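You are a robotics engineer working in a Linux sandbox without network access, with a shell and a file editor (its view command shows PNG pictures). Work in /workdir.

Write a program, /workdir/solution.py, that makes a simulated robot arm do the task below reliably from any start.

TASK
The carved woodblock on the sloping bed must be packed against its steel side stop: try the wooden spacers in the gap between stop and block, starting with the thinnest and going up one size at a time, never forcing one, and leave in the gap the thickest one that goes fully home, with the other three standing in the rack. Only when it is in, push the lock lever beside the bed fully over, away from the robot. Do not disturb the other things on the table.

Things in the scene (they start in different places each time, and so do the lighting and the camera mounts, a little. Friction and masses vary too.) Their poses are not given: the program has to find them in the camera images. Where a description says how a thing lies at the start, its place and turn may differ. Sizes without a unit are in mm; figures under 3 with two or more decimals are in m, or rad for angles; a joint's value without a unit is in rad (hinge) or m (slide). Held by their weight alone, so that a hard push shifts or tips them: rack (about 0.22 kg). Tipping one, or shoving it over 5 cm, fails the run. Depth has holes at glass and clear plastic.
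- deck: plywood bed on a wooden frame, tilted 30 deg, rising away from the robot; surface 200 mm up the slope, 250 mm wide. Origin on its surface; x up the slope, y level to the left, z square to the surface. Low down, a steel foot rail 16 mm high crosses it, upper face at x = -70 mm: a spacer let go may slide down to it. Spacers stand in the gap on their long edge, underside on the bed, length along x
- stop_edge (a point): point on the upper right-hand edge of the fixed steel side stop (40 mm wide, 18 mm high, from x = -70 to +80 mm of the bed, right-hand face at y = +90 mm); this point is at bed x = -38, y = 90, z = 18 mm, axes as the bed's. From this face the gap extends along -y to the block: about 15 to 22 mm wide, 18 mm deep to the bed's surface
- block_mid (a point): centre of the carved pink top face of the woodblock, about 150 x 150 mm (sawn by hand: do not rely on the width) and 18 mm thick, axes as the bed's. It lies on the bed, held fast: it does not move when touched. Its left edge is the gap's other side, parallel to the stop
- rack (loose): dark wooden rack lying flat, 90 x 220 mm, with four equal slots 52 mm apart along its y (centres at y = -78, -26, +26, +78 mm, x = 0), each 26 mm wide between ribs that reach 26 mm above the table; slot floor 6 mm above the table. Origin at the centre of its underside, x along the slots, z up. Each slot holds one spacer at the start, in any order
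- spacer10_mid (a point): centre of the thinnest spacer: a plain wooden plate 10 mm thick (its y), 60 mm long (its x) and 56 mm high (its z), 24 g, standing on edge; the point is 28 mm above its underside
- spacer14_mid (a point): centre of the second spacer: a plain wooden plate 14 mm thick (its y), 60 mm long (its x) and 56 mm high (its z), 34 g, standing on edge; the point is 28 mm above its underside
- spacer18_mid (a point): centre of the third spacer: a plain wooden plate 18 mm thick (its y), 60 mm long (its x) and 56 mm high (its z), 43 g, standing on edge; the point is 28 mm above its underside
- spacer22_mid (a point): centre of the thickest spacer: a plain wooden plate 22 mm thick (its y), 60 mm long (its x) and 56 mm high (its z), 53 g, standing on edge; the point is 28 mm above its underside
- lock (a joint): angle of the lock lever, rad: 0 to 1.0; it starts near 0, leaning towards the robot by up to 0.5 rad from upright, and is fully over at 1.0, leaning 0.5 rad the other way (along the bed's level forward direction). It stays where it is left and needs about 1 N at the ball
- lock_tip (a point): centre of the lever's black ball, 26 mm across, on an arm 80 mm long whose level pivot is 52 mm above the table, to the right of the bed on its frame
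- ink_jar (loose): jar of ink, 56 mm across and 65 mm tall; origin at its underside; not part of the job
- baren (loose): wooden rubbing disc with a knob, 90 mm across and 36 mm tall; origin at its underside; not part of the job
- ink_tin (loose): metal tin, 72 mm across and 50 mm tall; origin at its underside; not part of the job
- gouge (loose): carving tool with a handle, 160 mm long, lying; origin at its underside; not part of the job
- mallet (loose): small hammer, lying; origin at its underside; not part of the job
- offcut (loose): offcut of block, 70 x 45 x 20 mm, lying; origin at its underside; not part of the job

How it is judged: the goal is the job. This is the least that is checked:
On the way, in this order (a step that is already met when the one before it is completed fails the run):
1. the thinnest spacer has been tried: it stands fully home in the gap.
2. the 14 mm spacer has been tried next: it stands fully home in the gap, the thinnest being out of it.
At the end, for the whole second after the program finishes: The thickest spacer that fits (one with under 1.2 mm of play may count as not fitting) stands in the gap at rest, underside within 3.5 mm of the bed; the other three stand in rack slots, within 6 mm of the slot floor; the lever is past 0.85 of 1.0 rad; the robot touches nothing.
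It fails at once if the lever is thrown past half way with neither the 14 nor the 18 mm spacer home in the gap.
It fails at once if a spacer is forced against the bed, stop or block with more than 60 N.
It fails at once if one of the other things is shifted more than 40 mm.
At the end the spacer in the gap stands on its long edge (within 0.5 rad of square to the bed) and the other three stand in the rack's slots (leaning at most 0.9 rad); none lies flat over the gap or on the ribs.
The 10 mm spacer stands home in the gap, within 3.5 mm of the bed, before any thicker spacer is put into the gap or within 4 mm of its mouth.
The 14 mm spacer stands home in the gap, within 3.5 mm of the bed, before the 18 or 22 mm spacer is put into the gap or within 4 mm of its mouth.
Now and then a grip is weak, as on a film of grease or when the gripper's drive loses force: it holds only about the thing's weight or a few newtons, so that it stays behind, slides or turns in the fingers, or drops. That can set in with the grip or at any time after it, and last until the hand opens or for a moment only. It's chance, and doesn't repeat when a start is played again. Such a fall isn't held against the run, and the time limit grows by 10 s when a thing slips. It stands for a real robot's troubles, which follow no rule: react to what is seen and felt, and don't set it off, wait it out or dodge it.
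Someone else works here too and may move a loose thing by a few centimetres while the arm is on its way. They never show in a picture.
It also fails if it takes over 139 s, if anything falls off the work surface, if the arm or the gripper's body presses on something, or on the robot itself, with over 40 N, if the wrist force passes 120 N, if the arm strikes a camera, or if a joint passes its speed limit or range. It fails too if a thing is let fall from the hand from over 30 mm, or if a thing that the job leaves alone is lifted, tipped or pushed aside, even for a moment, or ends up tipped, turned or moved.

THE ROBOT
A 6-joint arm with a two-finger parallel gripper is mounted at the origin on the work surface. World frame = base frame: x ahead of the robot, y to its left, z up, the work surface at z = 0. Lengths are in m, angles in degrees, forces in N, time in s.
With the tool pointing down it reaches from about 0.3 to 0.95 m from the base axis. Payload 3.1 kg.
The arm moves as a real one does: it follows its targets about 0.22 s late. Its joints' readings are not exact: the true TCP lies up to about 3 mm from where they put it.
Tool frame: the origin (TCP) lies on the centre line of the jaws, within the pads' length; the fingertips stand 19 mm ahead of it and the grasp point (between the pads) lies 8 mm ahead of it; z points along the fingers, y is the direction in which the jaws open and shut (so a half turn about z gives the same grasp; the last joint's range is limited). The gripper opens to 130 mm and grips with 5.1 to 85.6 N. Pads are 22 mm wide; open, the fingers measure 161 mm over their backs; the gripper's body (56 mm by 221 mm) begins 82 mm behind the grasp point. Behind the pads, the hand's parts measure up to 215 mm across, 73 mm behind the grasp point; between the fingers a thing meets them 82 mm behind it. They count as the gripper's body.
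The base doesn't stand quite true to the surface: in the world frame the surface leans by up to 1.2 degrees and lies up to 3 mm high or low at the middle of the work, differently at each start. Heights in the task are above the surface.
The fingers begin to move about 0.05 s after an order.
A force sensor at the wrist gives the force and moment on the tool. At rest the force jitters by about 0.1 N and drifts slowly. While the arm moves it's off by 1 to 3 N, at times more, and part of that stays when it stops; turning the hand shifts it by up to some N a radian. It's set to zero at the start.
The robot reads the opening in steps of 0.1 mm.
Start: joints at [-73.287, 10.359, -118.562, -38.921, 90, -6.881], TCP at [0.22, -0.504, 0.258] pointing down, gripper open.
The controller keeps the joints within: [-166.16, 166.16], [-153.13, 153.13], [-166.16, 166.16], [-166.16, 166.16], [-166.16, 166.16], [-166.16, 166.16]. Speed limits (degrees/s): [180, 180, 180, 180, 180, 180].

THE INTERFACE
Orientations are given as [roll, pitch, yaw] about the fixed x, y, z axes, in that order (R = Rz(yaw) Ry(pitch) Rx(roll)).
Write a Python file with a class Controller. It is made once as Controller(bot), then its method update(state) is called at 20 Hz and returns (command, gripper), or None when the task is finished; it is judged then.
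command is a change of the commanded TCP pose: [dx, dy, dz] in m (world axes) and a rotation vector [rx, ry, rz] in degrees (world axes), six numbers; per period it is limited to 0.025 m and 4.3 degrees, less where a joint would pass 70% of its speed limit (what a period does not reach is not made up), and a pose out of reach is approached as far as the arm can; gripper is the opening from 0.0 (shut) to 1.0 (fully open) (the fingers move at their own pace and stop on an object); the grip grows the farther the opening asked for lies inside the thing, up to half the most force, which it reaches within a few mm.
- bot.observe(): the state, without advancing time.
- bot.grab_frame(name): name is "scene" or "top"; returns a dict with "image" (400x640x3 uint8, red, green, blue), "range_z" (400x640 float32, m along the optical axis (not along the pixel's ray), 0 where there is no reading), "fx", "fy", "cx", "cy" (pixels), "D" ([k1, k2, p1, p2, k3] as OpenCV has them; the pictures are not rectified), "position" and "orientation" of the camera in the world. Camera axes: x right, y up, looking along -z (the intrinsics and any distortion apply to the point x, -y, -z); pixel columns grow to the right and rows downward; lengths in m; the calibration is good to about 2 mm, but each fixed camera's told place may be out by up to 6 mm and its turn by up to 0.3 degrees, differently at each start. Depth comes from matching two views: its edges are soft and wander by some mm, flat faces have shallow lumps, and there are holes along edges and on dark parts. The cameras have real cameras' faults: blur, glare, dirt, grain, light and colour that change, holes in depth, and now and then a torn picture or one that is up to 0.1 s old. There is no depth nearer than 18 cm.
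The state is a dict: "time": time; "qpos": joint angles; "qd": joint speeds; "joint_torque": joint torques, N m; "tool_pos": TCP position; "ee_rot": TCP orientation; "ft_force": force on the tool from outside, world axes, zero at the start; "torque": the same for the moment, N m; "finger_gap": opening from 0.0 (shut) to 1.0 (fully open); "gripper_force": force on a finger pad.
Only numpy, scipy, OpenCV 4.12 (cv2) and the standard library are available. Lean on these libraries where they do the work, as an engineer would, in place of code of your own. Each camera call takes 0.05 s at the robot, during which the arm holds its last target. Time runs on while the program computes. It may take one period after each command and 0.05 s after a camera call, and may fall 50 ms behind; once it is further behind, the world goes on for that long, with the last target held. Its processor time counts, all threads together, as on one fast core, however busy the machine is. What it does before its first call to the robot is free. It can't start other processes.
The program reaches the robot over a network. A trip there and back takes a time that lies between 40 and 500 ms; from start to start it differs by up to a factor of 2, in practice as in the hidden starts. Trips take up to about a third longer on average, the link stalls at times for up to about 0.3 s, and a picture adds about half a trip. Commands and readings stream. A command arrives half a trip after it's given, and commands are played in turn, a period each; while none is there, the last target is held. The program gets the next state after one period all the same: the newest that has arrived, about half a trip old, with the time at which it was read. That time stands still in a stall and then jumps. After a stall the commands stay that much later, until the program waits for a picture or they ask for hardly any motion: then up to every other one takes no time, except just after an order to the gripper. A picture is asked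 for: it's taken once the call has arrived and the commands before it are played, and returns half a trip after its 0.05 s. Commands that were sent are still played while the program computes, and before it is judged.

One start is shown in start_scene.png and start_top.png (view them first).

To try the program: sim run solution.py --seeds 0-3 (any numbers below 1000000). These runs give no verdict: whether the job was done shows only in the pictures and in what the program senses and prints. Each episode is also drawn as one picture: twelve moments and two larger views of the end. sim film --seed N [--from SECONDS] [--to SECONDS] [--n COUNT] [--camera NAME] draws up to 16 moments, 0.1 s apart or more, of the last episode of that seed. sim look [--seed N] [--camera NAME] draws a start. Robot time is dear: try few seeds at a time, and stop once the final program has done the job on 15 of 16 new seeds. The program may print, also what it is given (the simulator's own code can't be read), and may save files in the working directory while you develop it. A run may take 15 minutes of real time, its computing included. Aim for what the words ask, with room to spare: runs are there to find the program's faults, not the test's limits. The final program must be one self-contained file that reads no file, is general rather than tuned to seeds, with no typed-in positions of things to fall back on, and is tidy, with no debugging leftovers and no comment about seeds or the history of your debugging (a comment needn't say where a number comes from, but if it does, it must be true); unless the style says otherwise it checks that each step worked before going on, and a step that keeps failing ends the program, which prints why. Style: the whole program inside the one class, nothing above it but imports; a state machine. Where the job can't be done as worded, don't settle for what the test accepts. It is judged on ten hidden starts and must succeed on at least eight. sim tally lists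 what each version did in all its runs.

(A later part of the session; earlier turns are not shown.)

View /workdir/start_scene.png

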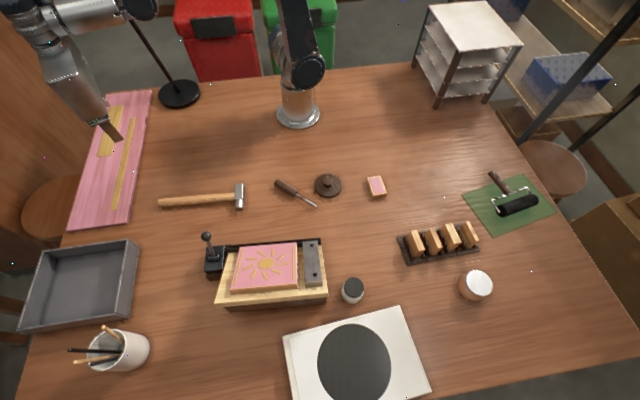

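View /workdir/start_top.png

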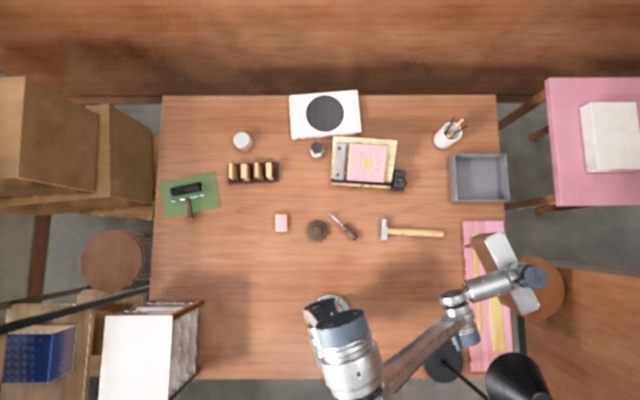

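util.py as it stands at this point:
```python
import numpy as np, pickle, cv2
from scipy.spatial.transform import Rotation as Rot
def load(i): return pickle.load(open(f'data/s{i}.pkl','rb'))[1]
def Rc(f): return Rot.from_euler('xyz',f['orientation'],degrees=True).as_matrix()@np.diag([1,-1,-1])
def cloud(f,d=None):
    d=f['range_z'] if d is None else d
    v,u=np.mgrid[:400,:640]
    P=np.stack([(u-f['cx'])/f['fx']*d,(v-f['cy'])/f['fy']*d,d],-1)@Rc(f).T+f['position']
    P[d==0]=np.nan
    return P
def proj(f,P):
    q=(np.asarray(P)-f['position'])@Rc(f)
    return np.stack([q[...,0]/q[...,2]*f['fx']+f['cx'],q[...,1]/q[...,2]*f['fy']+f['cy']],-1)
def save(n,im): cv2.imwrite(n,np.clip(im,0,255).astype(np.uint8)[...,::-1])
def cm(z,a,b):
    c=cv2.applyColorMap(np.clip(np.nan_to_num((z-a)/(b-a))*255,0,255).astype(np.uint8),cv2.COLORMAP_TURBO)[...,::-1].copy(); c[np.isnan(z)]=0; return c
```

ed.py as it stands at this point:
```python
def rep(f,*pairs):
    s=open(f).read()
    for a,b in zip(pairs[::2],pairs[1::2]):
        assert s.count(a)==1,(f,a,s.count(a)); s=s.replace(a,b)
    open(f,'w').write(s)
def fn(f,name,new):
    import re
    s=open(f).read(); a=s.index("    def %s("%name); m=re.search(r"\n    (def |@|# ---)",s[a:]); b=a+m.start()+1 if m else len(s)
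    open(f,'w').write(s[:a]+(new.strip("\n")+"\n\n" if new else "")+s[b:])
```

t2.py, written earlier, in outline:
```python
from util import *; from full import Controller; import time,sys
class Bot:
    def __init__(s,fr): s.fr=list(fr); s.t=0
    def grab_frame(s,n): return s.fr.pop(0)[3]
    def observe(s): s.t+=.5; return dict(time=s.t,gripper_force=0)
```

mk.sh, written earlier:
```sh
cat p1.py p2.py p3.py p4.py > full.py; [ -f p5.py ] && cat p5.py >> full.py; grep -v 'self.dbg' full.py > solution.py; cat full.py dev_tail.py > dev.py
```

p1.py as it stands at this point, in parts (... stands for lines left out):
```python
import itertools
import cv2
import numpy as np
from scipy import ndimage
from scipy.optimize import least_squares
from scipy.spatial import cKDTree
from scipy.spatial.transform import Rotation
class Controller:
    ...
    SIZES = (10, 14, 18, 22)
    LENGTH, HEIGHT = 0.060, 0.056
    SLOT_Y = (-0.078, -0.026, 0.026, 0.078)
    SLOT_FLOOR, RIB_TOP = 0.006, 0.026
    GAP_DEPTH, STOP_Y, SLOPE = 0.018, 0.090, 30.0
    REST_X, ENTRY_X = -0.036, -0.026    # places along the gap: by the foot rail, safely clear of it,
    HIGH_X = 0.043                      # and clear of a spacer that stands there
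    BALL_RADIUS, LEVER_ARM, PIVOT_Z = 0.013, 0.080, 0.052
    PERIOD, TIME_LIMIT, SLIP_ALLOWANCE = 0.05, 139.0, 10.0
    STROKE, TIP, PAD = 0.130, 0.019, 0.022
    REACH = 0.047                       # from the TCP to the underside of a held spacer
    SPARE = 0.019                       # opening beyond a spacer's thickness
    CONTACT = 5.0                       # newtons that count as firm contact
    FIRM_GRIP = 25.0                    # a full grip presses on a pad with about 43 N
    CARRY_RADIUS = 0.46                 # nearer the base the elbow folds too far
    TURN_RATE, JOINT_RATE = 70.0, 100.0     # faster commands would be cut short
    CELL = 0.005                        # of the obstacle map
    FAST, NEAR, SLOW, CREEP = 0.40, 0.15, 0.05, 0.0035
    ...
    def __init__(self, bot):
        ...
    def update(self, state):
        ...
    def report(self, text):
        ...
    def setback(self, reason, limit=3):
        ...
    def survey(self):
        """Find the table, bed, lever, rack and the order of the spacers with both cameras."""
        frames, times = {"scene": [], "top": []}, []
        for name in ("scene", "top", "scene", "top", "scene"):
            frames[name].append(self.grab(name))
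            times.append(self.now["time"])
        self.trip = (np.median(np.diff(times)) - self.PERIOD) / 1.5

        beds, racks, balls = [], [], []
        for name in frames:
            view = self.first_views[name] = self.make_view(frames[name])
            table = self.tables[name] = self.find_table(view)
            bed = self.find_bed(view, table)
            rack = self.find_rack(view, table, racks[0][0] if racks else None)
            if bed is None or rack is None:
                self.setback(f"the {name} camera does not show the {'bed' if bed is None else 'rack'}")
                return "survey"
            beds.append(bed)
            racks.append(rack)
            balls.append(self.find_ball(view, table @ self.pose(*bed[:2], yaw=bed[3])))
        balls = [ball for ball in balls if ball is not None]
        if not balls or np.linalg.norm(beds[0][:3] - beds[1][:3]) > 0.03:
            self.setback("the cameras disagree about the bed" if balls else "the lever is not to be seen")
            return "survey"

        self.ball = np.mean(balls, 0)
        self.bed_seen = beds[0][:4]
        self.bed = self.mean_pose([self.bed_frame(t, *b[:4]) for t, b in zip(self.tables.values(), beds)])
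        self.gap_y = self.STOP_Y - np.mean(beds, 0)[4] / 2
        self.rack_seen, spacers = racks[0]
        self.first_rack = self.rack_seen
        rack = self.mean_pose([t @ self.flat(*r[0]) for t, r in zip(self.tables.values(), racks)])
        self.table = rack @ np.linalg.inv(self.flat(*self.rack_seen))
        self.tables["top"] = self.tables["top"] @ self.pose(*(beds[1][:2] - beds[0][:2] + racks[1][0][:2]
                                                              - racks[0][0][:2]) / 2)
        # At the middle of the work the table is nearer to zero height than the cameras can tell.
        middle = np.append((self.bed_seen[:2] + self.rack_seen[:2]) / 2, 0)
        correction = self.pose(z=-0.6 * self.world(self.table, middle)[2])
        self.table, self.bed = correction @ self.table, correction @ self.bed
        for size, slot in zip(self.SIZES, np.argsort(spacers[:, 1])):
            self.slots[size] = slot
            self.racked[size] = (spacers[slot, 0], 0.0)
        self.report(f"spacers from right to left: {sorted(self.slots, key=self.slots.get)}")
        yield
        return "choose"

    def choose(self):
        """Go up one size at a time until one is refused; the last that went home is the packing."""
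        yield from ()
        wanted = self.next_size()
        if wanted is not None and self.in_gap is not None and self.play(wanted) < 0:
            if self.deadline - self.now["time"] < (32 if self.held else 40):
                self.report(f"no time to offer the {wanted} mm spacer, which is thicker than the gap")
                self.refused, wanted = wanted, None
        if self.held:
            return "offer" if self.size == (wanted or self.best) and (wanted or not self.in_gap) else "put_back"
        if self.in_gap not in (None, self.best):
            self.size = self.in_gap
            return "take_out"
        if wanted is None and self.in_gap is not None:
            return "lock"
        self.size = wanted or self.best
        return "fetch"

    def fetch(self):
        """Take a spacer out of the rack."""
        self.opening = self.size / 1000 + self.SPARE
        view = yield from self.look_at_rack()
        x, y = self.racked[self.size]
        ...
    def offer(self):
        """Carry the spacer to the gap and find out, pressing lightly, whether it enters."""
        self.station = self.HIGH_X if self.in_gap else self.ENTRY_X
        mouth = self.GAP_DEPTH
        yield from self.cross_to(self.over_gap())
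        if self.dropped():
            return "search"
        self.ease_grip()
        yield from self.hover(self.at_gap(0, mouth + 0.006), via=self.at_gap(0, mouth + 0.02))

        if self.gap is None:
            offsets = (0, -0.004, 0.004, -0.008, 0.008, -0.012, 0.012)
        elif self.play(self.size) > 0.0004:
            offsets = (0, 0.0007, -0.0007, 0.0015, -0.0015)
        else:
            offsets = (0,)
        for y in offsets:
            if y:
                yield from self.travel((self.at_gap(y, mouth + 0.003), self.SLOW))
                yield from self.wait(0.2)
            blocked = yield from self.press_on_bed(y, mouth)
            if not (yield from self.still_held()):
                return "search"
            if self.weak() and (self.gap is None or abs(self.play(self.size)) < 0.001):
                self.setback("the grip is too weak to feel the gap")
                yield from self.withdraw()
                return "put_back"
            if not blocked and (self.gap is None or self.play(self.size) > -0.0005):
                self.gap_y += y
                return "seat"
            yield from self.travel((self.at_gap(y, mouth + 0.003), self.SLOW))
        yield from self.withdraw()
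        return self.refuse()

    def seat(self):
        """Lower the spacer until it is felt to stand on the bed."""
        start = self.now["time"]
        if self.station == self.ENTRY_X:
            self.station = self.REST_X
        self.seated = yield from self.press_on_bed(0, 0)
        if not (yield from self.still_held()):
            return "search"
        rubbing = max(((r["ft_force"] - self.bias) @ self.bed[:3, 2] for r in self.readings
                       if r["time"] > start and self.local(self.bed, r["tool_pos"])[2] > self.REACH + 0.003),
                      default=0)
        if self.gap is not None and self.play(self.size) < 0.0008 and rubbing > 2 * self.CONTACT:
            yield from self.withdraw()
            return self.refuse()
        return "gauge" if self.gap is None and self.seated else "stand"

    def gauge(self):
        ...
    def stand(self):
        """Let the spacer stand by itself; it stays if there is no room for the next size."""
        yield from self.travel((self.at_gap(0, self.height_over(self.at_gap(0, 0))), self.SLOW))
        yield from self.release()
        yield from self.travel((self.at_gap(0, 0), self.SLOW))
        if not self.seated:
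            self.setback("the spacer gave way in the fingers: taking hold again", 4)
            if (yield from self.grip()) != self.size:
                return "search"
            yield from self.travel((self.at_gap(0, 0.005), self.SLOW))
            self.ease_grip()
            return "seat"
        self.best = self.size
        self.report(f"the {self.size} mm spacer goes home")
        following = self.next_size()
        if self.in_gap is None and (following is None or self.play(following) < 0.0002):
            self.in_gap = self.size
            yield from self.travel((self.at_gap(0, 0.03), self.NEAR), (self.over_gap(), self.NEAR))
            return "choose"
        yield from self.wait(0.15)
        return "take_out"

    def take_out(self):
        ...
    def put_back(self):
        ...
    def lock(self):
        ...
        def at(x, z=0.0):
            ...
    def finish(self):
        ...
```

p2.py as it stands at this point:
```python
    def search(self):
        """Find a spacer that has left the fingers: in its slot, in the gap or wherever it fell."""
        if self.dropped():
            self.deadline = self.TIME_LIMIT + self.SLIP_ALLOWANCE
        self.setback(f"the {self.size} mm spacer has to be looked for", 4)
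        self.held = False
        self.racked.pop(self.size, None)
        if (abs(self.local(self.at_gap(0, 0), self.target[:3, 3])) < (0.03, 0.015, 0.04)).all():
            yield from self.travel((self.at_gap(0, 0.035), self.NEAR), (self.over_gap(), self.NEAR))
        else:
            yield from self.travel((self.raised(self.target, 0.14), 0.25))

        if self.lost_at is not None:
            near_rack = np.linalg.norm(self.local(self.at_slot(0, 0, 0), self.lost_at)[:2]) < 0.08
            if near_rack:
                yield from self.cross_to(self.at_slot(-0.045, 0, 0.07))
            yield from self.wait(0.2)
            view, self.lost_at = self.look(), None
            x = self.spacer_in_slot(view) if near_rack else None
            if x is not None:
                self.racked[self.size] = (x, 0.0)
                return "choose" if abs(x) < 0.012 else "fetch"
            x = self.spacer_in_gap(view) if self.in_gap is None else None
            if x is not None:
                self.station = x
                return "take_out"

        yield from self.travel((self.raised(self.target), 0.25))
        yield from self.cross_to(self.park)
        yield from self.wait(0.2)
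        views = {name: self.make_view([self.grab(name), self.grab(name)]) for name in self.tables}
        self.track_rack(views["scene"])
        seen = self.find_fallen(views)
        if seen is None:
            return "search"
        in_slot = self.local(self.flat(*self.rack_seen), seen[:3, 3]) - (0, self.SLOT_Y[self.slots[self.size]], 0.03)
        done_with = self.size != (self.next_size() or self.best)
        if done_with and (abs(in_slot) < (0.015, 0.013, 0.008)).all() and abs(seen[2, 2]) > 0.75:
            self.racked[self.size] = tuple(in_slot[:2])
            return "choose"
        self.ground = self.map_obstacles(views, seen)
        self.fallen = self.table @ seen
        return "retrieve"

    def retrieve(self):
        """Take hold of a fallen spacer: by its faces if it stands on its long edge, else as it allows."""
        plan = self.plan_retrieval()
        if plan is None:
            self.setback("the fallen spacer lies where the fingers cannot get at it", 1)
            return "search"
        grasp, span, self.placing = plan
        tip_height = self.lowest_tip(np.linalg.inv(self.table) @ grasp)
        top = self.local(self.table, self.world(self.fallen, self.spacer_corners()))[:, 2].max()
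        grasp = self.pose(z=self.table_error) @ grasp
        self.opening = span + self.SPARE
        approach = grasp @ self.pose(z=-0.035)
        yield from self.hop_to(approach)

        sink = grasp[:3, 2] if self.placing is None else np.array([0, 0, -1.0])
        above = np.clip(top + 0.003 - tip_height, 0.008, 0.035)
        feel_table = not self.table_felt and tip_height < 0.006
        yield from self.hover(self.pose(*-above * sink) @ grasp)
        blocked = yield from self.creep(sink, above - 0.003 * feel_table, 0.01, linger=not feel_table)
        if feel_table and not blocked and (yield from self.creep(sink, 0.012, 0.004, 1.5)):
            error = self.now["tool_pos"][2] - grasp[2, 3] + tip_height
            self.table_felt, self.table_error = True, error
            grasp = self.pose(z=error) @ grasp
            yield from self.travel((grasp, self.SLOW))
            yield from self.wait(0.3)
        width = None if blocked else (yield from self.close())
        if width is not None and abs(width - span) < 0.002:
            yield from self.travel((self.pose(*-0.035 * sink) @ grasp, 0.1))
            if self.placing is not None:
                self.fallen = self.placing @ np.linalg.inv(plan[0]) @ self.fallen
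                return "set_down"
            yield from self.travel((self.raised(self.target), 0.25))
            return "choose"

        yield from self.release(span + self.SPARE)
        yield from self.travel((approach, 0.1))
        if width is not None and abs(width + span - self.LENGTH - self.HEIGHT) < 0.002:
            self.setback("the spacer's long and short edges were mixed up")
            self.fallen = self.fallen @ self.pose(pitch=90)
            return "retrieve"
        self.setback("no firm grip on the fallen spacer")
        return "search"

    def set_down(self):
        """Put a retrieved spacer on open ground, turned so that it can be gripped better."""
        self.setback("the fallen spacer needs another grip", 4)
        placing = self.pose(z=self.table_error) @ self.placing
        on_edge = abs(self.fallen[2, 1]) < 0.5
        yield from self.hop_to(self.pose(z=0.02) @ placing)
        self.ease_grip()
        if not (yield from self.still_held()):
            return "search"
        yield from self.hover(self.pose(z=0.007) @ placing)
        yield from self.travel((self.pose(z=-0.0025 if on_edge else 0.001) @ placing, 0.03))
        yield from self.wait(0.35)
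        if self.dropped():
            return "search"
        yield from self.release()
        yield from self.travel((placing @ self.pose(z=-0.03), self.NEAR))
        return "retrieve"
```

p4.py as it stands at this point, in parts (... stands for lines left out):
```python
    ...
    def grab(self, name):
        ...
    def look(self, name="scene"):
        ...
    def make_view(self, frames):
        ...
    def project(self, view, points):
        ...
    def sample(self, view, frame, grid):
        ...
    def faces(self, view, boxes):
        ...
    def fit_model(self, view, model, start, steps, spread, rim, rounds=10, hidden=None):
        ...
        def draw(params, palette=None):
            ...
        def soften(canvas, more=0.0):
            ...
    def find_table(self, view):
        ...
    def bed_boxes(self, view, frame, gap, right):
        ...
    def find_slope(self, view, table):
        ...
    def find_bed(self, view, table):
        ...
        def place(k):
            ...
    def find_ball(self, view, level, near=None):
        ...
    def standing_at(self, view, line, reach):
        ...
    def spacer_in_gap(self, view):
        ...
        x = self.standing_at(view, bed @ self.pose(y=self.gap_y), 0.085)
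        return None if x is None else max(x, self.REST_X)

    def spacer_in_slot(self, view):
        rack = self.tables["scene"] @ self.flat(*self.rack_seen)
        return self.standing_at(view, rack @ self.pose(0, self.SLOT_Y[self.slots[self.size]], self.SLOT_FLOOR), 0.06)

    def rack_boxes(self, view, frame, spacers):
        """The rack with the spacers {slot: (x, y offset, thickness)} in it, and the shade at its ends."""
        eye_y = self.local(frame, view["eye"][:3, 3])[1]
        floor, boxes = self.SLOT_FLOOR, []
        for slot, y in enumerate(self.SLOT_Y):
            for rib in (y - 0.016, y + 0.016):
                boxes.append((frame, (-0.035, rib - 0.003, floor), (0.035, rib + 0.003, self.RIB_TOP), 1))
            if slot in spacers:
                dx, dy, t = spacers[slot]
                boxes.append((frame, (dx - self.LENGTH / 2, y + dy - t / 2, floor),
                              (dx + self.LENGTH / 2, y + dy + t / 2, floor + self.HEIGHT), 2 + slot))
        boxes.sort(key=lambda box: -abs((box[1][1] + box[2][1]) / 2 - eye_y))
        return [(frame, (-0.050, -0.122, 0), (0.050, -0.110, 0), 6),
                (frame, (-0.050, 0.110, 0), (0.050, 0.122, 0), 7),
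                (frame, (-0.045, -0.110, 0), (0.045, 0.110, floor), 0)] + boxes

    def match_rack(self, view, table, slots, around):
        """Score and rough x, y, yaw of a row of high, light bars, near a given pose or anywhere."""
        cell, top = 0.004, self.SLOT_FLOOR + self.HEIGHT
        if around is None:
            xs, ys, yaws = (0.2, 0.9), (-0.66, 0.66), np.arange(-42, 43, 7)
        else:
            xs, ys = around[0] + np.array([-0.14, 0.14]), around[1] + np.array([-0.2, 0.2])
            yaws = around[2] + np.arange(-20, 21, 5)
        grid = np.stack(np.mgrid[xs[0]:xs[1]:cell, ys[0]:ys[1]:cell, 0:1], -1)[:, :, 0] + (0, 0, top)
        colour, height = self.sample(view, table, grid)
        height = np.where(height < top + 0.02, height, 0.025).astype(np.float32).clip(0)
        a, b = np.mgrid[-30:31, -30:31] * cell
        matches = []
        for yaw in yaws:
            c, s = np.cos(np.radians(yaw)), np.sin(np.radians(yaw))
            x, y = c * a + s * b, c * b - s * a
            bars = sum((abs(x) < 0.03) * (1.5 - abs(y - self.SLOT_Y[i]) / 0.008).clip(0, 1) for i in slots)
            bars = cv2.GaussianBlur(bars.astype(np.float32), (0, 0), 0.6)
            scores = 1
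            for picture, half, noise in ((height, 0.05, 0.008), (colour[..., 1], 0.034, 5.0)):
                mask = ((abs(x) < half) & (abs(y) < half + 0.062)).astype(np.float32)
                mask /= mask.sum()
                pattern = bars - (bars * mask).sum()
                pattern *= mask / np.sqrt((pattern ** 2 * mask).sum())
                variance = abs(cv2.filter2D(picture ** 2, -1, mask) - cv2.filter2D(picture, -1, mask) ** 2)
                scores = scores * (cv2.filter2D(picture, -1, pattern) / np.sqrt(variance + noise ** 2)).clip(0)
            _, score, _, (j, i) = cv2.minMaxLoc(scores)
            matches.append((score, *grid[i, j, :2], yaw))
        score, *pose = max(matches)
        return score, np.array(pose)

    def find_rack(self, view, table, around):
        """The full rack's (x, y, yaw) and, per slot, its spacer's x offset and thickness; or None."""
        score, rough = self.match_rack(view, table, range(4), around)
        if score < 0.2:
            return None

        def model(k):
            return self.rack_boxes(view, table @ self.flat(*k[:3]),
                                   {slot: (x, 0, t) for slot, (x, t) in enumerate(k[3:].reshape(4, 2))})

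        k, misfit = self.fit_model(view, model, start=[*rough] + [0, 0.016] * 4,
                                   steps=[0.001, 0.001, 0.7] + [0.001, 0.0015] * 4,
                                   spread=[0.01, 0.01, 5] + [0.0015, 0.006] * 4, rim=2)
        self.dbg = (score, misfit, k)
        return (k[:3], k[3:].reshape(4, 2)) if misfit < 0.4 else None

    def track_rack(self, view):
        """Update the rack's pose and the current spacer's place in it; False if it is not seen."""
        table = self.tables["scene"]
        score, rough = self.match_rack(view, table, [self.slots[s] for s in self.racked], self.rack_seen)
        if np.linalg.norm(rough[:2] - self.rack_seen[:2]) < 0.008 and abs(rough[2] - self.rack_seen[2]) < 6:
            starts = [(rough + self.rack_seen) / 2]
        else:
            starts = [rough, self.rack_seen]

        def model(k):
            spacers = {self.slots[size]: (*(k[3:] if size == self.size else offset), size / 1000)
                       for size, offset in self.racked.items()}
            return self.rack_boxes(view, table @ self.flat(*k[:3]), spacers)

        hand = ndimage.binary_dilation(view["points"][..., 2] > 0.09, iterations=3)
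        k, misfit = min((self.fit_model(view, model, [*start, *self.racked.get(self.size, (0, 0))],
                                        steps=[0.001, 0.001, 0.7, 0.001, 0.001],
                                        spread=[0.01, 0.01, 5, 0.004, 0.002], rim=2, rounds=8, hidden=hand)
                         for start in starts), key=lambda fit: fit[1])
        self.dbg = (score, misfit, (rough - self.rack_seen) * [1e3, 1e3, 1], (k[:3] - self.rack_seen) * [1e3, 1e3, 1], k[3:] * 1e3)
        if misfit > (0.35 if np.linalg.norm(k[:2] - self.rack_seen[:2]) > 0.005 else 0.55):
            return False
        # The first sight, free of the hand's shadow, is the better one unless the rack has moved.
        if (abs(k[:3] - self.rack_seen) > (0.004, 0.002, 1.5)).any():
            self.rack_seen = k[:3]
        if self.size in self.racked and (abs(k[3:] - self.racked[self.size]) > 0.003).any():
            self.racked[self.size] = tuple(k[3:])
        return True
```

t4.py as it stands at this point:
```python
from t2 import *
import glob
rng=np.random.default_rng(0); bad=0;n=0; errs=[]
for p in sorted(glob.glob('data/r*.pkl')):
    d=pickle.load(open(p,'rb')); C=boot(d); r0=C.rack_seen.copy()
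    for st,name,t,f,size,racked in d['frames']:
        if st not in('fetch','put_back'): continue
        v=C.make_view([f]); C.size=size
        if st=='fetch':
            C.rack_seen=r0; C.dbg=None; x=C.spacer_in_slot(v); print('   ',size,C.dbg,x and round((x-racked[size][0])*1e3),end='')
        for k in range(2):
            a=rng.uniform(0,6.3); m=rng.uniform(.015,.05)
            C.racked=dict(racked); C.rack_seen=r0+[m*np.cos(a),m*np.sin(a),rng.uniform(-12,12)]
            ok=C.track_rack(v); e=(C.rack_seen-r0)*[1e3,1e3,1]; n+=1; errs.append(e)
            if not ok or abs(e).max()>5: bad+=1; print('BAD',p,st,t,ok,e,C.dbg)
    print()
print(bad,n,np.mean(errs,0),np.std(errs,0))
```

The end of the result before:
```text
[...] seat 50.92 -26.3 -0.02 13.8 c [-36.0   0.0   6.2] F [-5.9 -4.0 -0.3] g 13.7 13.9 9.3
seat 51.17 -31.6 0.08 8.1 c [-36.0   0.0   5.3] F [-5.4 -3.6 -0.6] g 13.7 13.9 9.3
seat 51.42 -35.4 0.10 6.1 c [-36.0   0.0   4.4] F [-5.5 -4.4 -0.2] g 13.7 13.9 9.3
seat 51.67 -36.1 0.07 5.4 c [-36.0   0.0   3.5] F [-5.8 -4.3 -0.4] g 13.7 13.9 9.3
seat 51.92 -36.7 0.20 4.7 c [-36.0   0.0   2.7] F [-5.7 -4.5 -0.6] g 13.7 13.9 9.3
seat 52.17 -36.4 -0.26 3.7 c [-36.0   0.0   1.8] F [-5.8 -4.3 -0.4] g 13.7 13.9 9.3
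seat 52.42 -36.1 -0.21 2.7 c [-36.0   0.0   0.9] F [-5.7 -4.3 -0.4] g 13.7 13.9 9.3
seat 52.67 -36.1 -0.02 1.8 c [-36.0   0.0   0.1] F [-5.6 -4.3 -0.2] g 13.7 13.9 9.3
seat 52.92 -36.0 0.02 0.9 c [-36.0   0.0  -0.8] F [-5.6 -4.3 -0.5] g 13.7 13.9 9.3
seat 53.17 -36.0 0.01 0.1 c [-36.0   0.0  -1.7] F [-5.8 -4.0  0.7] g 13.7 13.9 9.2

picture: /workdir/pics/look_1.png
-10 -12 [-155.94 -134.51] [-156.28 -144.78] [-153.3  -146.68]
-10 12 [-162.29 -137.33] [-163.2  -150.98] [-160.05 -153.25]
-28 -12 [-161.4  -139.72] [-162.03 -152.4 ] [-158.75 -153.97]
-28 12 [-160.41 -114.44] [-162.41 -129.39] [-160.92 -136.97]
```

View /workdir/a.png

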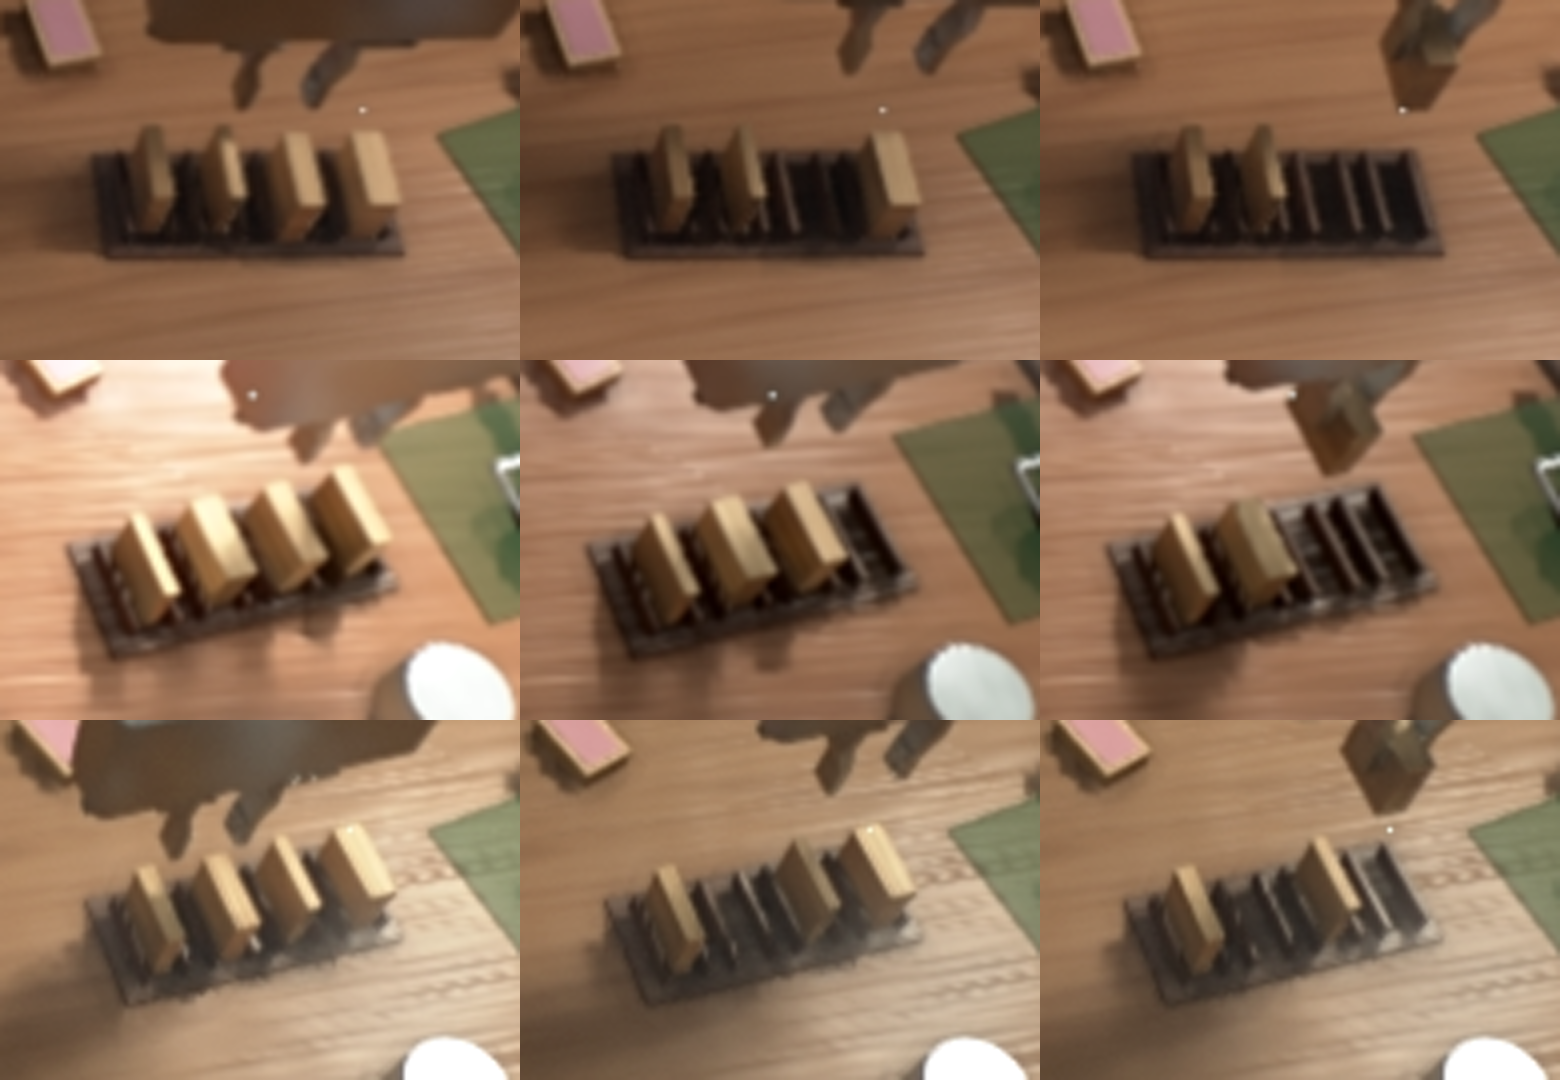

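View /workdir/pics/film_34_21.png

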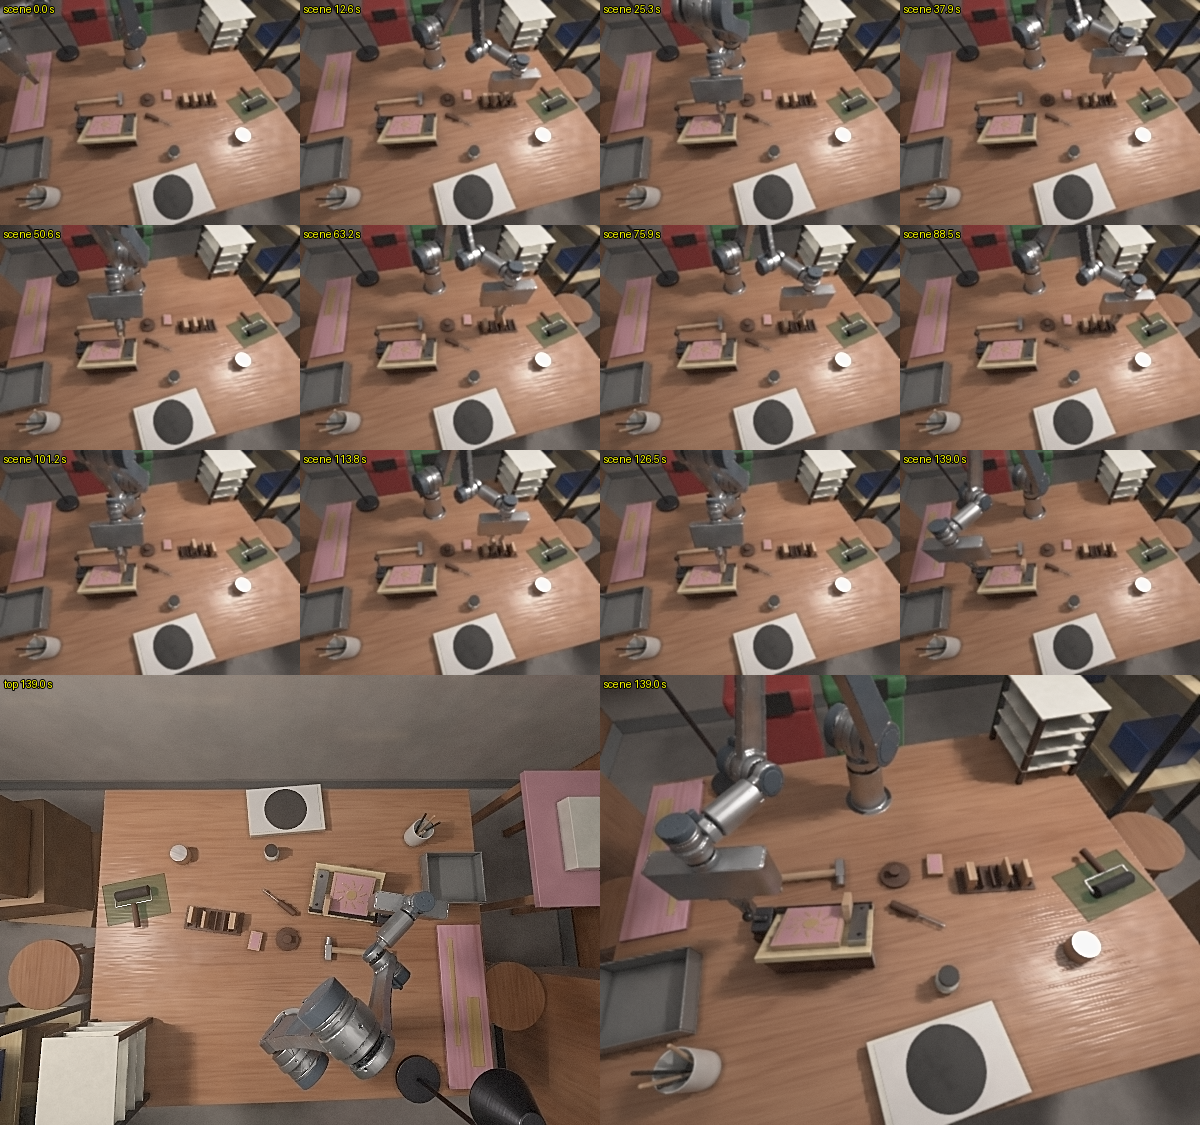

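```bash
cd /workdir; python3 - <<'E'
from util import *
for t in ('8501','8471'):
  d=pickle.load(open(f'data/r{t}.pkl','rb')); last=None; o=[]
  for tag,s,c,g in d['log']:
    k=(round(s['gripper_force']),g==0)
    if k!=last and s['time']<56: o.append('%s%.2f:%d%s'%(tag[0],s['time'],k[0],'*' if k[1] else ''))
    last=k
  print(' '.join(o),d['height_known'])
E
grep -n "def press_on_bed" -A26 p3.py
```

```text
s0.00:0 f9.75:0* f10.15:43* o11.20:24* o11.26:14* o11.30:13* o12.50:13 o12.85:11 o12.90:8 g20.91:8* g21.25:43* g27.35:43 s27.75:8 s30.55:0 t30.95:0* t31.40:43* p34.99:43 p35.34:10 p35.39:8 p38.09:0 f42.08:0* f42.48:43* o44.87:43 o45.23:19 o45.27:10 o45.33:9 s53.73:0 t54.12:0* t54.52:43* True
s0.00:0 f11.45:0* f11.95:1* f12.00:43* o14.35:43 o14.80:12 o14.84:8 g22.95:8* g23.40:43* g31.25:43 s31.70:12 s31.75:8 s33.05:0 t33.40:0* t33.95:43* p37.65:43 p38.10:12 p38.15:8 p41.40:0 f46.10:0* f46.65:43* o48.80:10* o48.84:5* o48.90:5 o49.35:26 o49.40:9 s55.20:0 t55.55:0* True
70:    def press_on_bed(self, y, z):
71-        """Lower the spacer to just below height z over the bed; True if something stops it."""
72-        legs = []
73-        if z == 0 and self.local(self.at_gap(y, 0.01), self.target[:3, 3])[2] < -0.002:
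74-            legs = [(self.target @ self.pose(z=0.004), self.SLOW)]      # straight down past the rail's top
75-        if self.height_known:
76-            yield from self.travel(*legs, (self.at_gap(y, z + 0.002), self.SLOW),
77-                                   (self.at_gap(y, z - 0.0015), 0.02))
78-            yield from self.settle()
79-            if self.pressure() > self.CONTACT:
80-                return True
81-            if z > 0 and self.pressure() < 1.5 and self.gap is not None and self.play(self.size) > 0.001:
82-                return False
83-            return (yield from self.creep(-self.bed[:3, 2], 0.002, self.CREEP))
84-        yield from self.travel(*legs, (self.at_gap(y, z + 0.004), self.SLOW))
85-        if not (yield from self.creep(-self.bed[:3, 2], 0.009 if z > 0 else 0.011, self.CREEP)):
86-            return False
87-        error = self.height_over(self.at_gap(y, z))
88-        if self.from_rack and abs(error) < 0.006:
89-            self.bed = self.bed @ self.pose(z=error)
90-            self.height_known = True
91-        return True
92-
93-    def feel_wall(self, side):
94-        """Move sideways into a wall of the gap; returns the TCP at first touch, in the bed's frame."""
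95-        direction = side * self.bed[:3, 1]
96-        if not (yield from self.creep(direction, 0.018, 0.006, 2.5)):
```

```bash
cd /workdir; python3 - <<'E'
from ed import *
fn('p1.py','choose','''
    def choose(self):
        """Go up one size at a time until one is refused; the last that went home is the packing."""
        yield from ()
        due, packed = self.due(), self.in_gap is not None and self.in_gap == self.best
        if due is not None and packed and self.deadline - self.now["time"] < (32 if self.held else 42):
            self.report(f"no time to offer the {due} mm spacer, which is thicker than the gap was felt to be")
            self.refused, due = due, None
        if self.held:
            return "offer" if self.size == due and (packed or self.in_gap is None) else "put_back"
        if self.in_gap is not None and not packed:
            self.size = self.in_gap
            return "take_out"
        if due is None:
            return "lock"
        self.size = due
        return "fetch"
''')
fn('p3.py','next_size','''
    def due(self):
        """The spacer that has to go to the gap next, or None when the packing is settled.

        One that leaves no room for the next size is left in, and that size is offered beside it.
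        """
        following = None if self.refused else next((s for s in self.SIZES if s > (self.best or 0)), None)
        if self.in_gap != self.best and (following is None or self.play(following) < -self.GAUGE_ERROR):
            return self.best
        return following
''')
rep('p2.py',"(self.next_size() or self.best)","self.due()")
rep('p1.py',"""        following = self.next_size()
        if self.in_gap is None and (following is None or self.play(following) < 0.0002):
""","""        if self.due() == self.size:
""","    CELL =","    GAUGE_ERROR = 0.0004                # allowed for in the width of the gap as felt\n    CELL =",
"self.play(self.size) > 0.0004","self.play(self.size) > self.GAUGE_ERROR",
"(self.gap is None or self.play(self.size) > -0.0005)","(self.gap is None or self.play(self.size) > -self.GAUGE_ERROR or self.from_rack)",
"""        if self.gap is not None and self.play(self.size) < 0.0008 and rubbing > 2 * self.CONTACT:
            yield from self.withdraw()
            return self.refuse()
""","""        tight = self.gap is not None and self.play(self.size) < 2 * self.GAUGE_ERROR
        if tight and (rubbing > 1.5 * self.CONTACT or not self.seated):
            yield from self.withdraw()
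            return self.refuse()
        if self.in_gap is not None:
            self.best, self.gap = self.size, self.size / 1000 + 2 * self.GAUGE_ERROR
            self.report(f"the {self.size} mm spacer goes home after all")
            yield from self.withdraw()
            return "put_back"
""","abs(self.play(self.size)) < 0.001","0 < self.play(self.size) < 0.001")
fn('p4.py','match_rack','''
    def match_rack(self, view, table, slots, around):
        """Score and rough x, y, yaw of high, light bars on a dark base, near a given pose or anywhere."""
        cell, top = 0.004, self.SLOT_FLOOR + self.HEIGHT
        if around is None:
            xs, ys, yaws = (0.2, 0.9), (-0.66, 0.66), np.arange(-42, 43, 7)
        else:
            xs, ys = around[0] + np.array([-0.14, 0.14]), around[1] + np.array([-0.2, 0.2])
            yaws = around[2] + np.arange(-20, 21, 5)
        grid = np.stack(np.mgrid[xs[0]:xs[1]:cell, ys[0]:ys[1]:cell, 0:1], -1)[:, :, 0]
        colour, height = self.sample(view, table, grid + (0, 0, top))
        height = np.where(height < top + 0.02, height, 0.015).astype(np.float32).clip(0)
        darkness = cv2.dilate(-self.sample(view, table, grid + (0, 0, self.SLOT_FLOOR))[0][..., 0], np.ones((1, 5)))
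        a, b = np.mgrid[-34:35, -34:35] * cell

        def correlation(picture, pattern, mask, noise):
            mask = mask.astype(np.float32) / mask.sum()
            pattern = cv2.GaussianBlur(pattern.astype(np.float32), (0, 0), 0.6)
            pattern -= (pattern * mask).sum()
            pattern *= mask / np.sqrt((pattern ** 2 * mask).sum())
            variance = abs(cv2.filter2D(picture ** 2, -1, mask) - cv2.filter2D(picture, -1, mask) ** 2)
            return (cv2.filter2D(picture, -1, pattern) / np.sqrt(variance + noise ** 2)).clip(0)

        matches = []
        for yaw in yaws:
            c, s = np.cos(np.radians(yaw)), np.sin(np.radians(yaw))
            x, y = c * a + s * b, c * b - s * a
            bars = sum((abs(x) < 0.03) * (1.5 - abs(y - self.SLOT_Y[i]) / 0.008).clip(0, 1) for i in slots)
            outside = np.maximum(abs(x) - 0.045, abs(y) - 0.114)
            scores = (correlation(height, bars, outside < 0.004, 0.008)
                      * (0.3 + 0.7 * correlation(darkness, outside < 0, outside < 0.016, 5))
                      * (0.6 + 0.4 * correlation(colour[..., 1], bars, outside < -0.012, 5)))
            _, score, _, (j, i) = cv2.minMaxLoc(scores)
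            matches.append((score, *grid[i, j, :2], yaw))
        score, *pose = max(matches)
        return score, np.array(pose)
''')
rep('p4.py',"        if score < 0.2:","        if score < 0.15:")
E
sh mk.sh; sed -i 's/r0=C.rack_seen.copy()/r0=C.rack_seen.copy(); print("CHK",p,abs(r0-d.get("first_rack",r0)).max().round(3),C.slots==d["slots"],round(C.match_rack(C.first_views["scene"],C.tables["scene"],range(4),None)[0],2),round(C.dbg[0],2),round(C.dbg[1],2),np.sort(C.find_rack(C.first_views["scene"],C.tables["scene"],r0)[1][:,1])*1e3)/' t4.py; OPENBLAS_NUM_THREADS=1 python3 t4.py | grep -o 'BAD.*\|^[0-9].*\|CHK.*'
```

```text
CHK data/r8345.pkl 0.0 True 0.49 0.54 0.04 [ 9.65 14.08 17.56 21.63]
CHK data/r8361.pkl 0.043 True 0.56 0.54 0.08 [ 9.76 13.81 17.93 21.59]
CHK data/r8435.pkl 0.084 True 0.48 0.49 0.11 [11.06 12.67 17.97 22.28]
CHK data/r8466.pkl 0.046 True 0.52 0.53 0.06 [10.11 14.64 18.11 21.99]
CHK data/r8471.pkl 0.17 True 0.5 0.53 0.12 [10.28 14.49 14.79 21.78]
CHK data/r8477.pkl 0.0 True 0.52 0.55 0.13 [ 9.63 14.09 18.   22.67]
CHK data/r8501.pkl 0.008 True 0.52 0.59 0.07 [ 9.73 13.07 16.88 22.26]
CHK data/r8504.pkl 0.0 True 0.51 0.5 0.07 [10.81 14.71 16.44 21.71]
CHK data/r8540.pkl 0.0 True 0.54 0.54 0.07 [ 9.41 14.21 18.53 21.73]
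BAD data/r8540.pkl put_back 79.4167 True [-5.21  0.03  1.02] (0.559181809425354, 0.1239122370090183, array([ 36.,   8., -10.]), array([ 37.29,   9.14, -10.91]), array([0., 0.]))
CHK data/r8569.pkl 0.015 True 0.48 0.5 0.07 [ 9.43 13.79 17.24 22.65]
CHK data/r8602.pkl 0.0 True 0.52 0.5 0.05 [ 9.51 10.52 18.33 22.46]
CHK data/r8611.pkl 0.0 True 0.52 0.59 0.06 [ 9.4  14.24 21.07 21.71]
CHK data/r8626.pkl 0.0 True 0.49 0.54 0.04 [11.15 14.45 18.71 22.47]
CHK data/r8639.pkl 0.0 True 0.49 0.53 0.09 [ 9.67 13.2  16.99 22.32]
CHK data/r8652.pkl 0.0 True 0.47 0.55 0.1 [ 8.96 13.78 18.81 22.57]
CHK data/r8660.pkl 0.015 True 0.44 0.48 0.05 [ 9.47 15.02 18.2  21.97]
CHK data/r8674.pkl 0.029 False 0.53 0.55 0.05 [11.85 11.86 18.13 21.96]
BAD data/r8674.pkl put_back 34.375 False [ 26.5  -10.67  -8.05] (0.35789722204208374, 0.3789314049489699, array([-28.,  60.,  10.]), array([-14.78,   4.03,   4.02]), array([0., 0.]))
BAD data/r8674.pkl put_back 34.375 False [ 33.62 -31.86 -10.84] (0.35562852025032043, 0.43302555011102556, array([-36.,  80.,  10.]), array([-9.3 ,  0.43,  4.11]), array([0., 0.]))
BAD data/r8674.pkl put_back 54.7583 True [  0.87 -51.92  -1.98] (0.46565699577331543, 0.31859630839889375, array([ 44., -52.,   5.]), array([ 44.37, -49.91,   4.81]), array([0., 0.]))
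BAD data/r8674.pkl put_back 54.7583 True [  2.24 -51.73  -1.33] (0.458352655172348, 0.3163986384492321, array([-28., -68.,   5.]), array([-28.28, -67.36,   6.06]), array([0., 0.]))
CHK data/r8726.pkl 0.0 True 0.51 0.51 0.08 [ 8.97 13.26 17.1  22.96]
CHK data/r8740.pkl 0.0 True 0.52 0.55 0.05 [11.43 12.13 17.56 22.21]
BAD data/r8740.pkl put_back 84.1833 True [ 0.33 -5.73  0.3 ] (0.45617833733558655, 0.18249883052820373, array([-16.,   4.,  10.]), array([-16.45,   6.82,   8.7 ]), array([0., 0.]))
CHK data/r8859.pkl 0.0 True 0.51 0.51 0.05 [11.18 14.4  16.82 23.17]
6 188 [ 0.14 -1.06 -0.18] [3.31 5.86 1.1 ]
```

```bash
cd /workdir; cat > t5.py <<'E'
from t2 import *
import glob,io,contextlib
R=[]
for p in sorted(glob.glob('data/r*.pkl')):
    d=pickle.load(open(p,'rb'))
    with contextlib.redirect_stdout(io.StringIO()): C=boot(d)
    order=[d['slots'][s] for s in C.SIZES]; r=[]
    for n in ('scene','top'):
        v=C.first_views[n]; tb=C.tables[n]; k0=[*C.match_rack(v,tb,range(4),C.rack_seen)[1]]+[0,.016]*4
        def fit(k0,shared):
            m=lambda k:[(f,l,h,2 if shared and 2<=t<6 else t) for f,l,h,t in C.rack_boxes(v,tb@C.flat(*k[:3]),{s:(x,0,t) for s,(x,t) in enumerate(k[3:].reshape(4,2))})]
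            return C.fit_model(v,m,k0,[.001,.001,.7]+[.001,.0015]*4,[.01,.01,5]+[.0015,.006]*4,2)[0]
        def fity(k0,shared):
            m=lambda k:[(f,l,h,2 if shared and 2<=t<6 else t) for f,l,h,t in C.rack_boxes(v,tb@C.flat(*k[:3]),dict(enumerate(k[3:].reshape(4,3))))]
            return C.fit_model(v,m,list(k0[:3])+[0,0,.016]*4,[.001,.001,.7]+[.001,.001,.0015]*4,[.01,.01,5]+[.0015,.0005,.006]*4,2)[0]
        a=fit(k0,1); r+=[a[4::2][order],fit(k0,0)[4::2][order],fit(a,0)[4::2][order],fity(k0,1)[5::3][order],fity(k0,0)[5::3][order]]
    R.append(r)
R=np.array(R)*1e3
for i in range(10): print(i,np.sort(np.diff(R[:,i]).min(1))[:5],(R[:,i]-[10,14,18,22]).std())
for c in ((0,5),(3,8),(4,8),(4,3),(4,4,8)): print(c,np.sort(np.diff(R[:,c].mean(1)).min(1))[:5])
E
OPENBLAS_NUM_THREADS=1 python3 t5.py
```

```text
0 [-1.27 -0.17  0.7   1.36  1.5 ] 1.1134585911445845
1 [-0.01  0.3   0.64  0.7   1.01] 0.9656653318285662
2 [-0.67 -0.18  0.12  0.57  0.59] 1.0977662750986044
3 [-0.34  1.78  1.84  2.2   2.26] 0.882143508660539
4 [-0.85  0.99  2.47  2.49  2.51] 0.900690279774089
5 [0.23 0.67 1.1  1.28 1.65] 1.7686199760054278
6 [-0.56 -0.18 -0.01  0.35  0.57] 2.0245148361422776
7 [-0.36  0.6   0.69  0.73  0.75] 1.9571569450859936
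8 [0.12 0.73 0.98 1.38 1.63] 1.7223630016519142
9 [-1.18  0.23  0.31  0.88  1.44] 1.9383387511380392
(0, 5) [0.28 1.24 1.27 1.32 1.84]
(3, 8) [0.86 0.98 2.   2.3  2.59]
(4, 8) [0.61 1.7  2.15 2.18 2.24]
(4, 3) [-0.6   1.38  2.4   2.41  2.68]
(4, 4, 8) [0.12 1.82 2.02 2.26 2.74]
```

```bash
cd /workdir; python3 - <<'E'
from ed import *
fn('p4.py','find_rack','''
    def find_rack(self, view, table, around):
        """The full rack's (x, y, yaw) and, per slot, its spacer's x offset and thickness; or None."""
        score, rough = self.match_rack(view, table, range(4), around)
        if score < 0.15:
            return None

        def model(k):
            return self.rack_boxes(view, table @ self.flat(*k[:3]), dict(enumerate(k[3:].reshape(4, 3))), alike=True)

        k, misfit = self.fit_model(view, model, start=[*rough] + [0, 0, 0.016] * 4,
                                   steps=[0.001, 0.001, 0.7] + [0.001, 0.001, 0.0015] * 4,
                                   spread=[0.01, 0.01, 5] + [0.0015, 0.0005, 0.006] * 4, rim=2)
        self.dbg = (score, misfit, k)
        if misfit > 0.4:
            return None
        spacers = k[3:].reshape(4, 3)
        middle = self.world(self.flat(*k[:3]), np.array([0, spacers[:, 1].mean(), 0]))
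        return np.array([*middle[:2], k[2]]), spacers[:, ::2]
''')
rep('p4.py',"def rack_boxes(self, view, frame, spacers):","def rack_boxes(self, view, frame, spacers, alike=False):","floor + self.HEIGHT), 2 + slot))","floor + self.HEIGHT),\n                              2 if alike else 2 + slot))",
'''in it, and the shade at its ends."""''','''in it, and the shade at its ends.

        The spacers share their colours if they are lit alike.
        """''',
"""        k, misfit = min((self.fit_model(view, model, [*start, *self.racked.get(self.size, (0, 0))],
                                        steps=[0.001, 0.001, 0.7, 0.001, 0.001],
                                        spread=[0.01, 0.01, 5, 0.004, 0.002], rim=2, rounds=8, hidden=hand)
                         for start in starts), key=lambda fit: fit[1])
""","""        fits = [self.fit_model(view, model, [*start, *self.racked.get(self.size, (0, 0))],
                               steps=[0.001, 0.001, 0.7, 0.001, 0.001], spread=[0.01, 0.01, 5, 0.004, 0.002],
                               rim=2, rounds=8, hidden=hand) for start in starts]
        k, misfit = fits[0] if fits[0][1] < 0.85 * fits[-1][1] else fits[-1]
""")
rep('p1.py',"np.argsort(spacers[:, 1])","np.argsort(spacers[:, 1] + racks[1][1][:, 1])")
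E
sh mk.sh; OPENBLAS_NUM_THREADS=1 python3 t4.py | grep -o 'BAD.*\|^[0-9].*\|CHK.*False.*'; cat dev.py drop_tail.py | sed 's/^SALT=0/SALT=0; Base.SLIP_ALLOWANCE=0/' > drop.py; sim run drop.py --seeds 11-13
```

```text
BAD data/r8540.pkl put_back 79.4167 True [-5.13 -0.19  1.01] (0.5592795014381409, 0.12395988543548961, array([ 36.,   8., -10.]), array([ 37.36,   8.91, -10.91]), array([0., 0.]))
BAD data/r8740.pkl put_back 84.1833 True [ 0.37 -5.75  0.19] (0.4521609842777252, 0.19304031955386478, array([-16.,   4.,  10.]), array([-16.41,   6.79,   8.59]), array([0., 0.]))
2 188 [-0.2  -0.33 -0.06] [1.13 0.8  0.52]
seed 11: ran (62.83 s, 2.92 s of it while the program computed)
  peaks (forces smoothed over 0.04 s; joint_speed as a share of its limit): {'wrist_N': 12.91, 'joint_speed': 0.54}
  printed:
       3.0 s  spacers from right to left: [18, 14, 10, 22]
          [rack 9.3] 0.53 0.05 [0. 0. 0.] [ 0.26 -0.02 -0.12] [-4.93  0.01]
      30.5 s  the gap is 18.9 mm wide, +2.4 mm and -0.04 deg from where it was seen
      32.6 s  the 10 mm spacer goes home
          [test drop] 3 0.43
          [weak 48.3 offer F=0.0]
      51.2 s  the 14 mm spacer has to be looked for
          [gap] None None
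          [fallen] [0.36, [0.599, 0.357]] (array([ 0.544, -0.132,  0.007]), array([-0.,  1.,  0.]))
          [plan 57.1] None
      57.1 s  the fallen spacer lies where the fingers cannot get at it
      57.1 s  the 14 mm spacer has to be looked for
          [fallen] [0.36, [0.601, 0.365]] (array([ 0.544, -0.132,  0.007]), array([-0.,  1.,  0.]))
          [plan 60.8] None
    Giving up in state 'retrieve': the fallen spacer lies where the fingers cannot get at it (2 times)
          [0.8361 trip 0.40 (0N) survey@0.0 (0N) fetch@4.4 (6N) offer@13.6 (4N) seat@20.3 (4N) gauge@23.4 (14N) seat@30.7 (11N) stand@31.8 (11N) take_out@32.8 (2N) put_back@34.2 (5N) fetch@41.6 (3N) offer@47.0 (5N) search@51.2 (4N) None@58.2 ]
seed 12: ran (25.86 s, 2.62 s of it while the program computed)
  peaks (forces smoothed over 0.04 s; joint_speed as a share of its limit): {'wrist_N': 2.81, 'joint_speed': 0.53}
  printed:
       2.2 s  spacers from right to left: [14, 18, 22, 10]
          [test drop] 1 0.72
          [weak 13.9 offer F=0.0]
      15.6 s  the 10 mm spacer has to be looked for
          [gap] None None
          [fallen] [0.58, [0.723, 0.553]] (array([ 0.611, -0.032,  0.03 ]), array([-1., -0.,  0.]))
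          [plan 20.9] None
      20.9 s  the fallen spacer lies where the fingers cannot get at it
      20.9 s  the 10 mm spacer has to be looked for
          [fallen] [0.5, 1.15, [0.528, 0.567]] (array([ 0.612, -0.032,  0.038]), array([-0.002, -0.058,  0.998]))
          [plan 23.8] None
    Giving up in state 'retrieve': the fallen spacer lies where the fingers cannot get at it (2 times)
          [0.8435 trip 0.28 (0N) survey@0.0 (0N) fetch@3.6 (3N) offer@12.3 (4N) search@15.6 (3N) None@22.0 ]
seed 13: ran (158.82 s, 3.32 s of it while the program computed)
  peaks (forces smoothed over 0.04 s; joint_speed as a share of its limit): {'wrist_N': 21.53, 'joint_speed': 0.55}
  printed:
       2.6 s  spacers from right to left: [22, 10, 18, 14]
      32.2 s  the gap is 21.4 mm wide, -1.4 mm and +0.10 deg from where it was seen
      34.3 s  the 10 mm spacer goes home
          [test drop] 2 0.68
          [weak 37.5 put_back F=0.0]
          [rack 38.1] 0.35 0.56 [0. 0. 0.] [-2.07  1.55 -0.18] [0. 0.]
      38.1 s  the rack is not to be seen
      38.4 s  the 10 mm spacer has to be looked for
          [gap] None None
          [rack 45.3] 0.35 0.57 [0. 0. 0.] [-2.06  1.72 -0.19] [0. 0.]
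          [fallen] [0.42, [0.428, 0.582]] (array([0.416, 0.273, 0.029]), array([-0.054,  0.975,  0.217]))
          [plan 45.3] (array([-0.062, -0.456, -0.888]), 0.06, (array([0.575, 0.311, 0.044]), array([-0.336,  0.694, -0.637])))
      54.8 s  the fallen spacer needs another grip
          [plan 60.5] (array([-0.009,  0.005, -1.   ]), 0.01, None)
      69.2 s  no firm grip on the fallen spacer
      69.2 s  the 10 mm spacer has to be looked for
          [fallen] [0.21, [0.03, 0.076]] (array([0.559, 0.343, 0.005]), array([ 0.,  1., -0.]))
          [plan 75.4] (array([-0.382,  0.67 , -0.636]), 0.06, (array([0.561, 0.376, 0.046]), array([ 0.309, -0.556, -0.771])))
          [weak 85.5 retrieve F=4.2]
      85.8 s  the fallen spacer needs another grip
          [plan 90.8] (array([-0.009,  0.005, -1.   ]), 0.01, None)
          [rack 107.8] 0.49 0.09 [0. 0. 0.] [ 0.85  1.43 -0.3 ] [-7.23 -0.95]
     113.0 s  the grip weakened: setting the spacer down again
     125.2 s  the 14 mm spacer goes home
          [weak 127.3 put_back F=3.3]
     147.0 s  the 18 mm spacer goes home
     147.6 s  no time to offer the 22 mm spacer, which is thicker than the gap was felt to be
          [gap] (78, 55, -71, -10) -0.036
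     156.7 s  the lever is at its stop; its ball moved 67 mm
     157.2 s  done: the block is packed with the 18 mm spacer and locked
          [0.8806 trip 0.34 (0N) survey@0.0 (0N) fetch@3.9 (4N) offer@12.7 (4N) seat@20.4 (3N) gauge@22.9 (18N) seat@32.4 (7N) stand@33.5 (11N) take_out@34.5 (4N) put_back@35.9 (5N) search@38.4 (4N) retrieve@43.1 (7N) set_down@54.8 (9N) retrieve@60.5 (9N) search@69.2 (6N) retrieve@73.1 (16N) set_down@85.8 (17N) retrieve@90.8 (7N) put_back@99.5 (14N) fetch@106.5 (8N) offer@117.6 (5N) seat@123.1 (11N) stand@124.4 (12N) take_out@125.4 (4N) put_back@126.8 (19N) fetch@134.3 (4N) offer@139.5 (5N) seat@144.9 (11N) stand@146.2 (12N) lock@147.6 (20N) finish@156.2 (3N) None@157.2 ]
seed 11 drawn, picture: /workdir/pics/film_37_11.png
seed 12 drawn, picture: /workdir/pics/film_37_12.png
seed 13 drawn, picture: /workdir/pics/film_37_13.png
3 run
```

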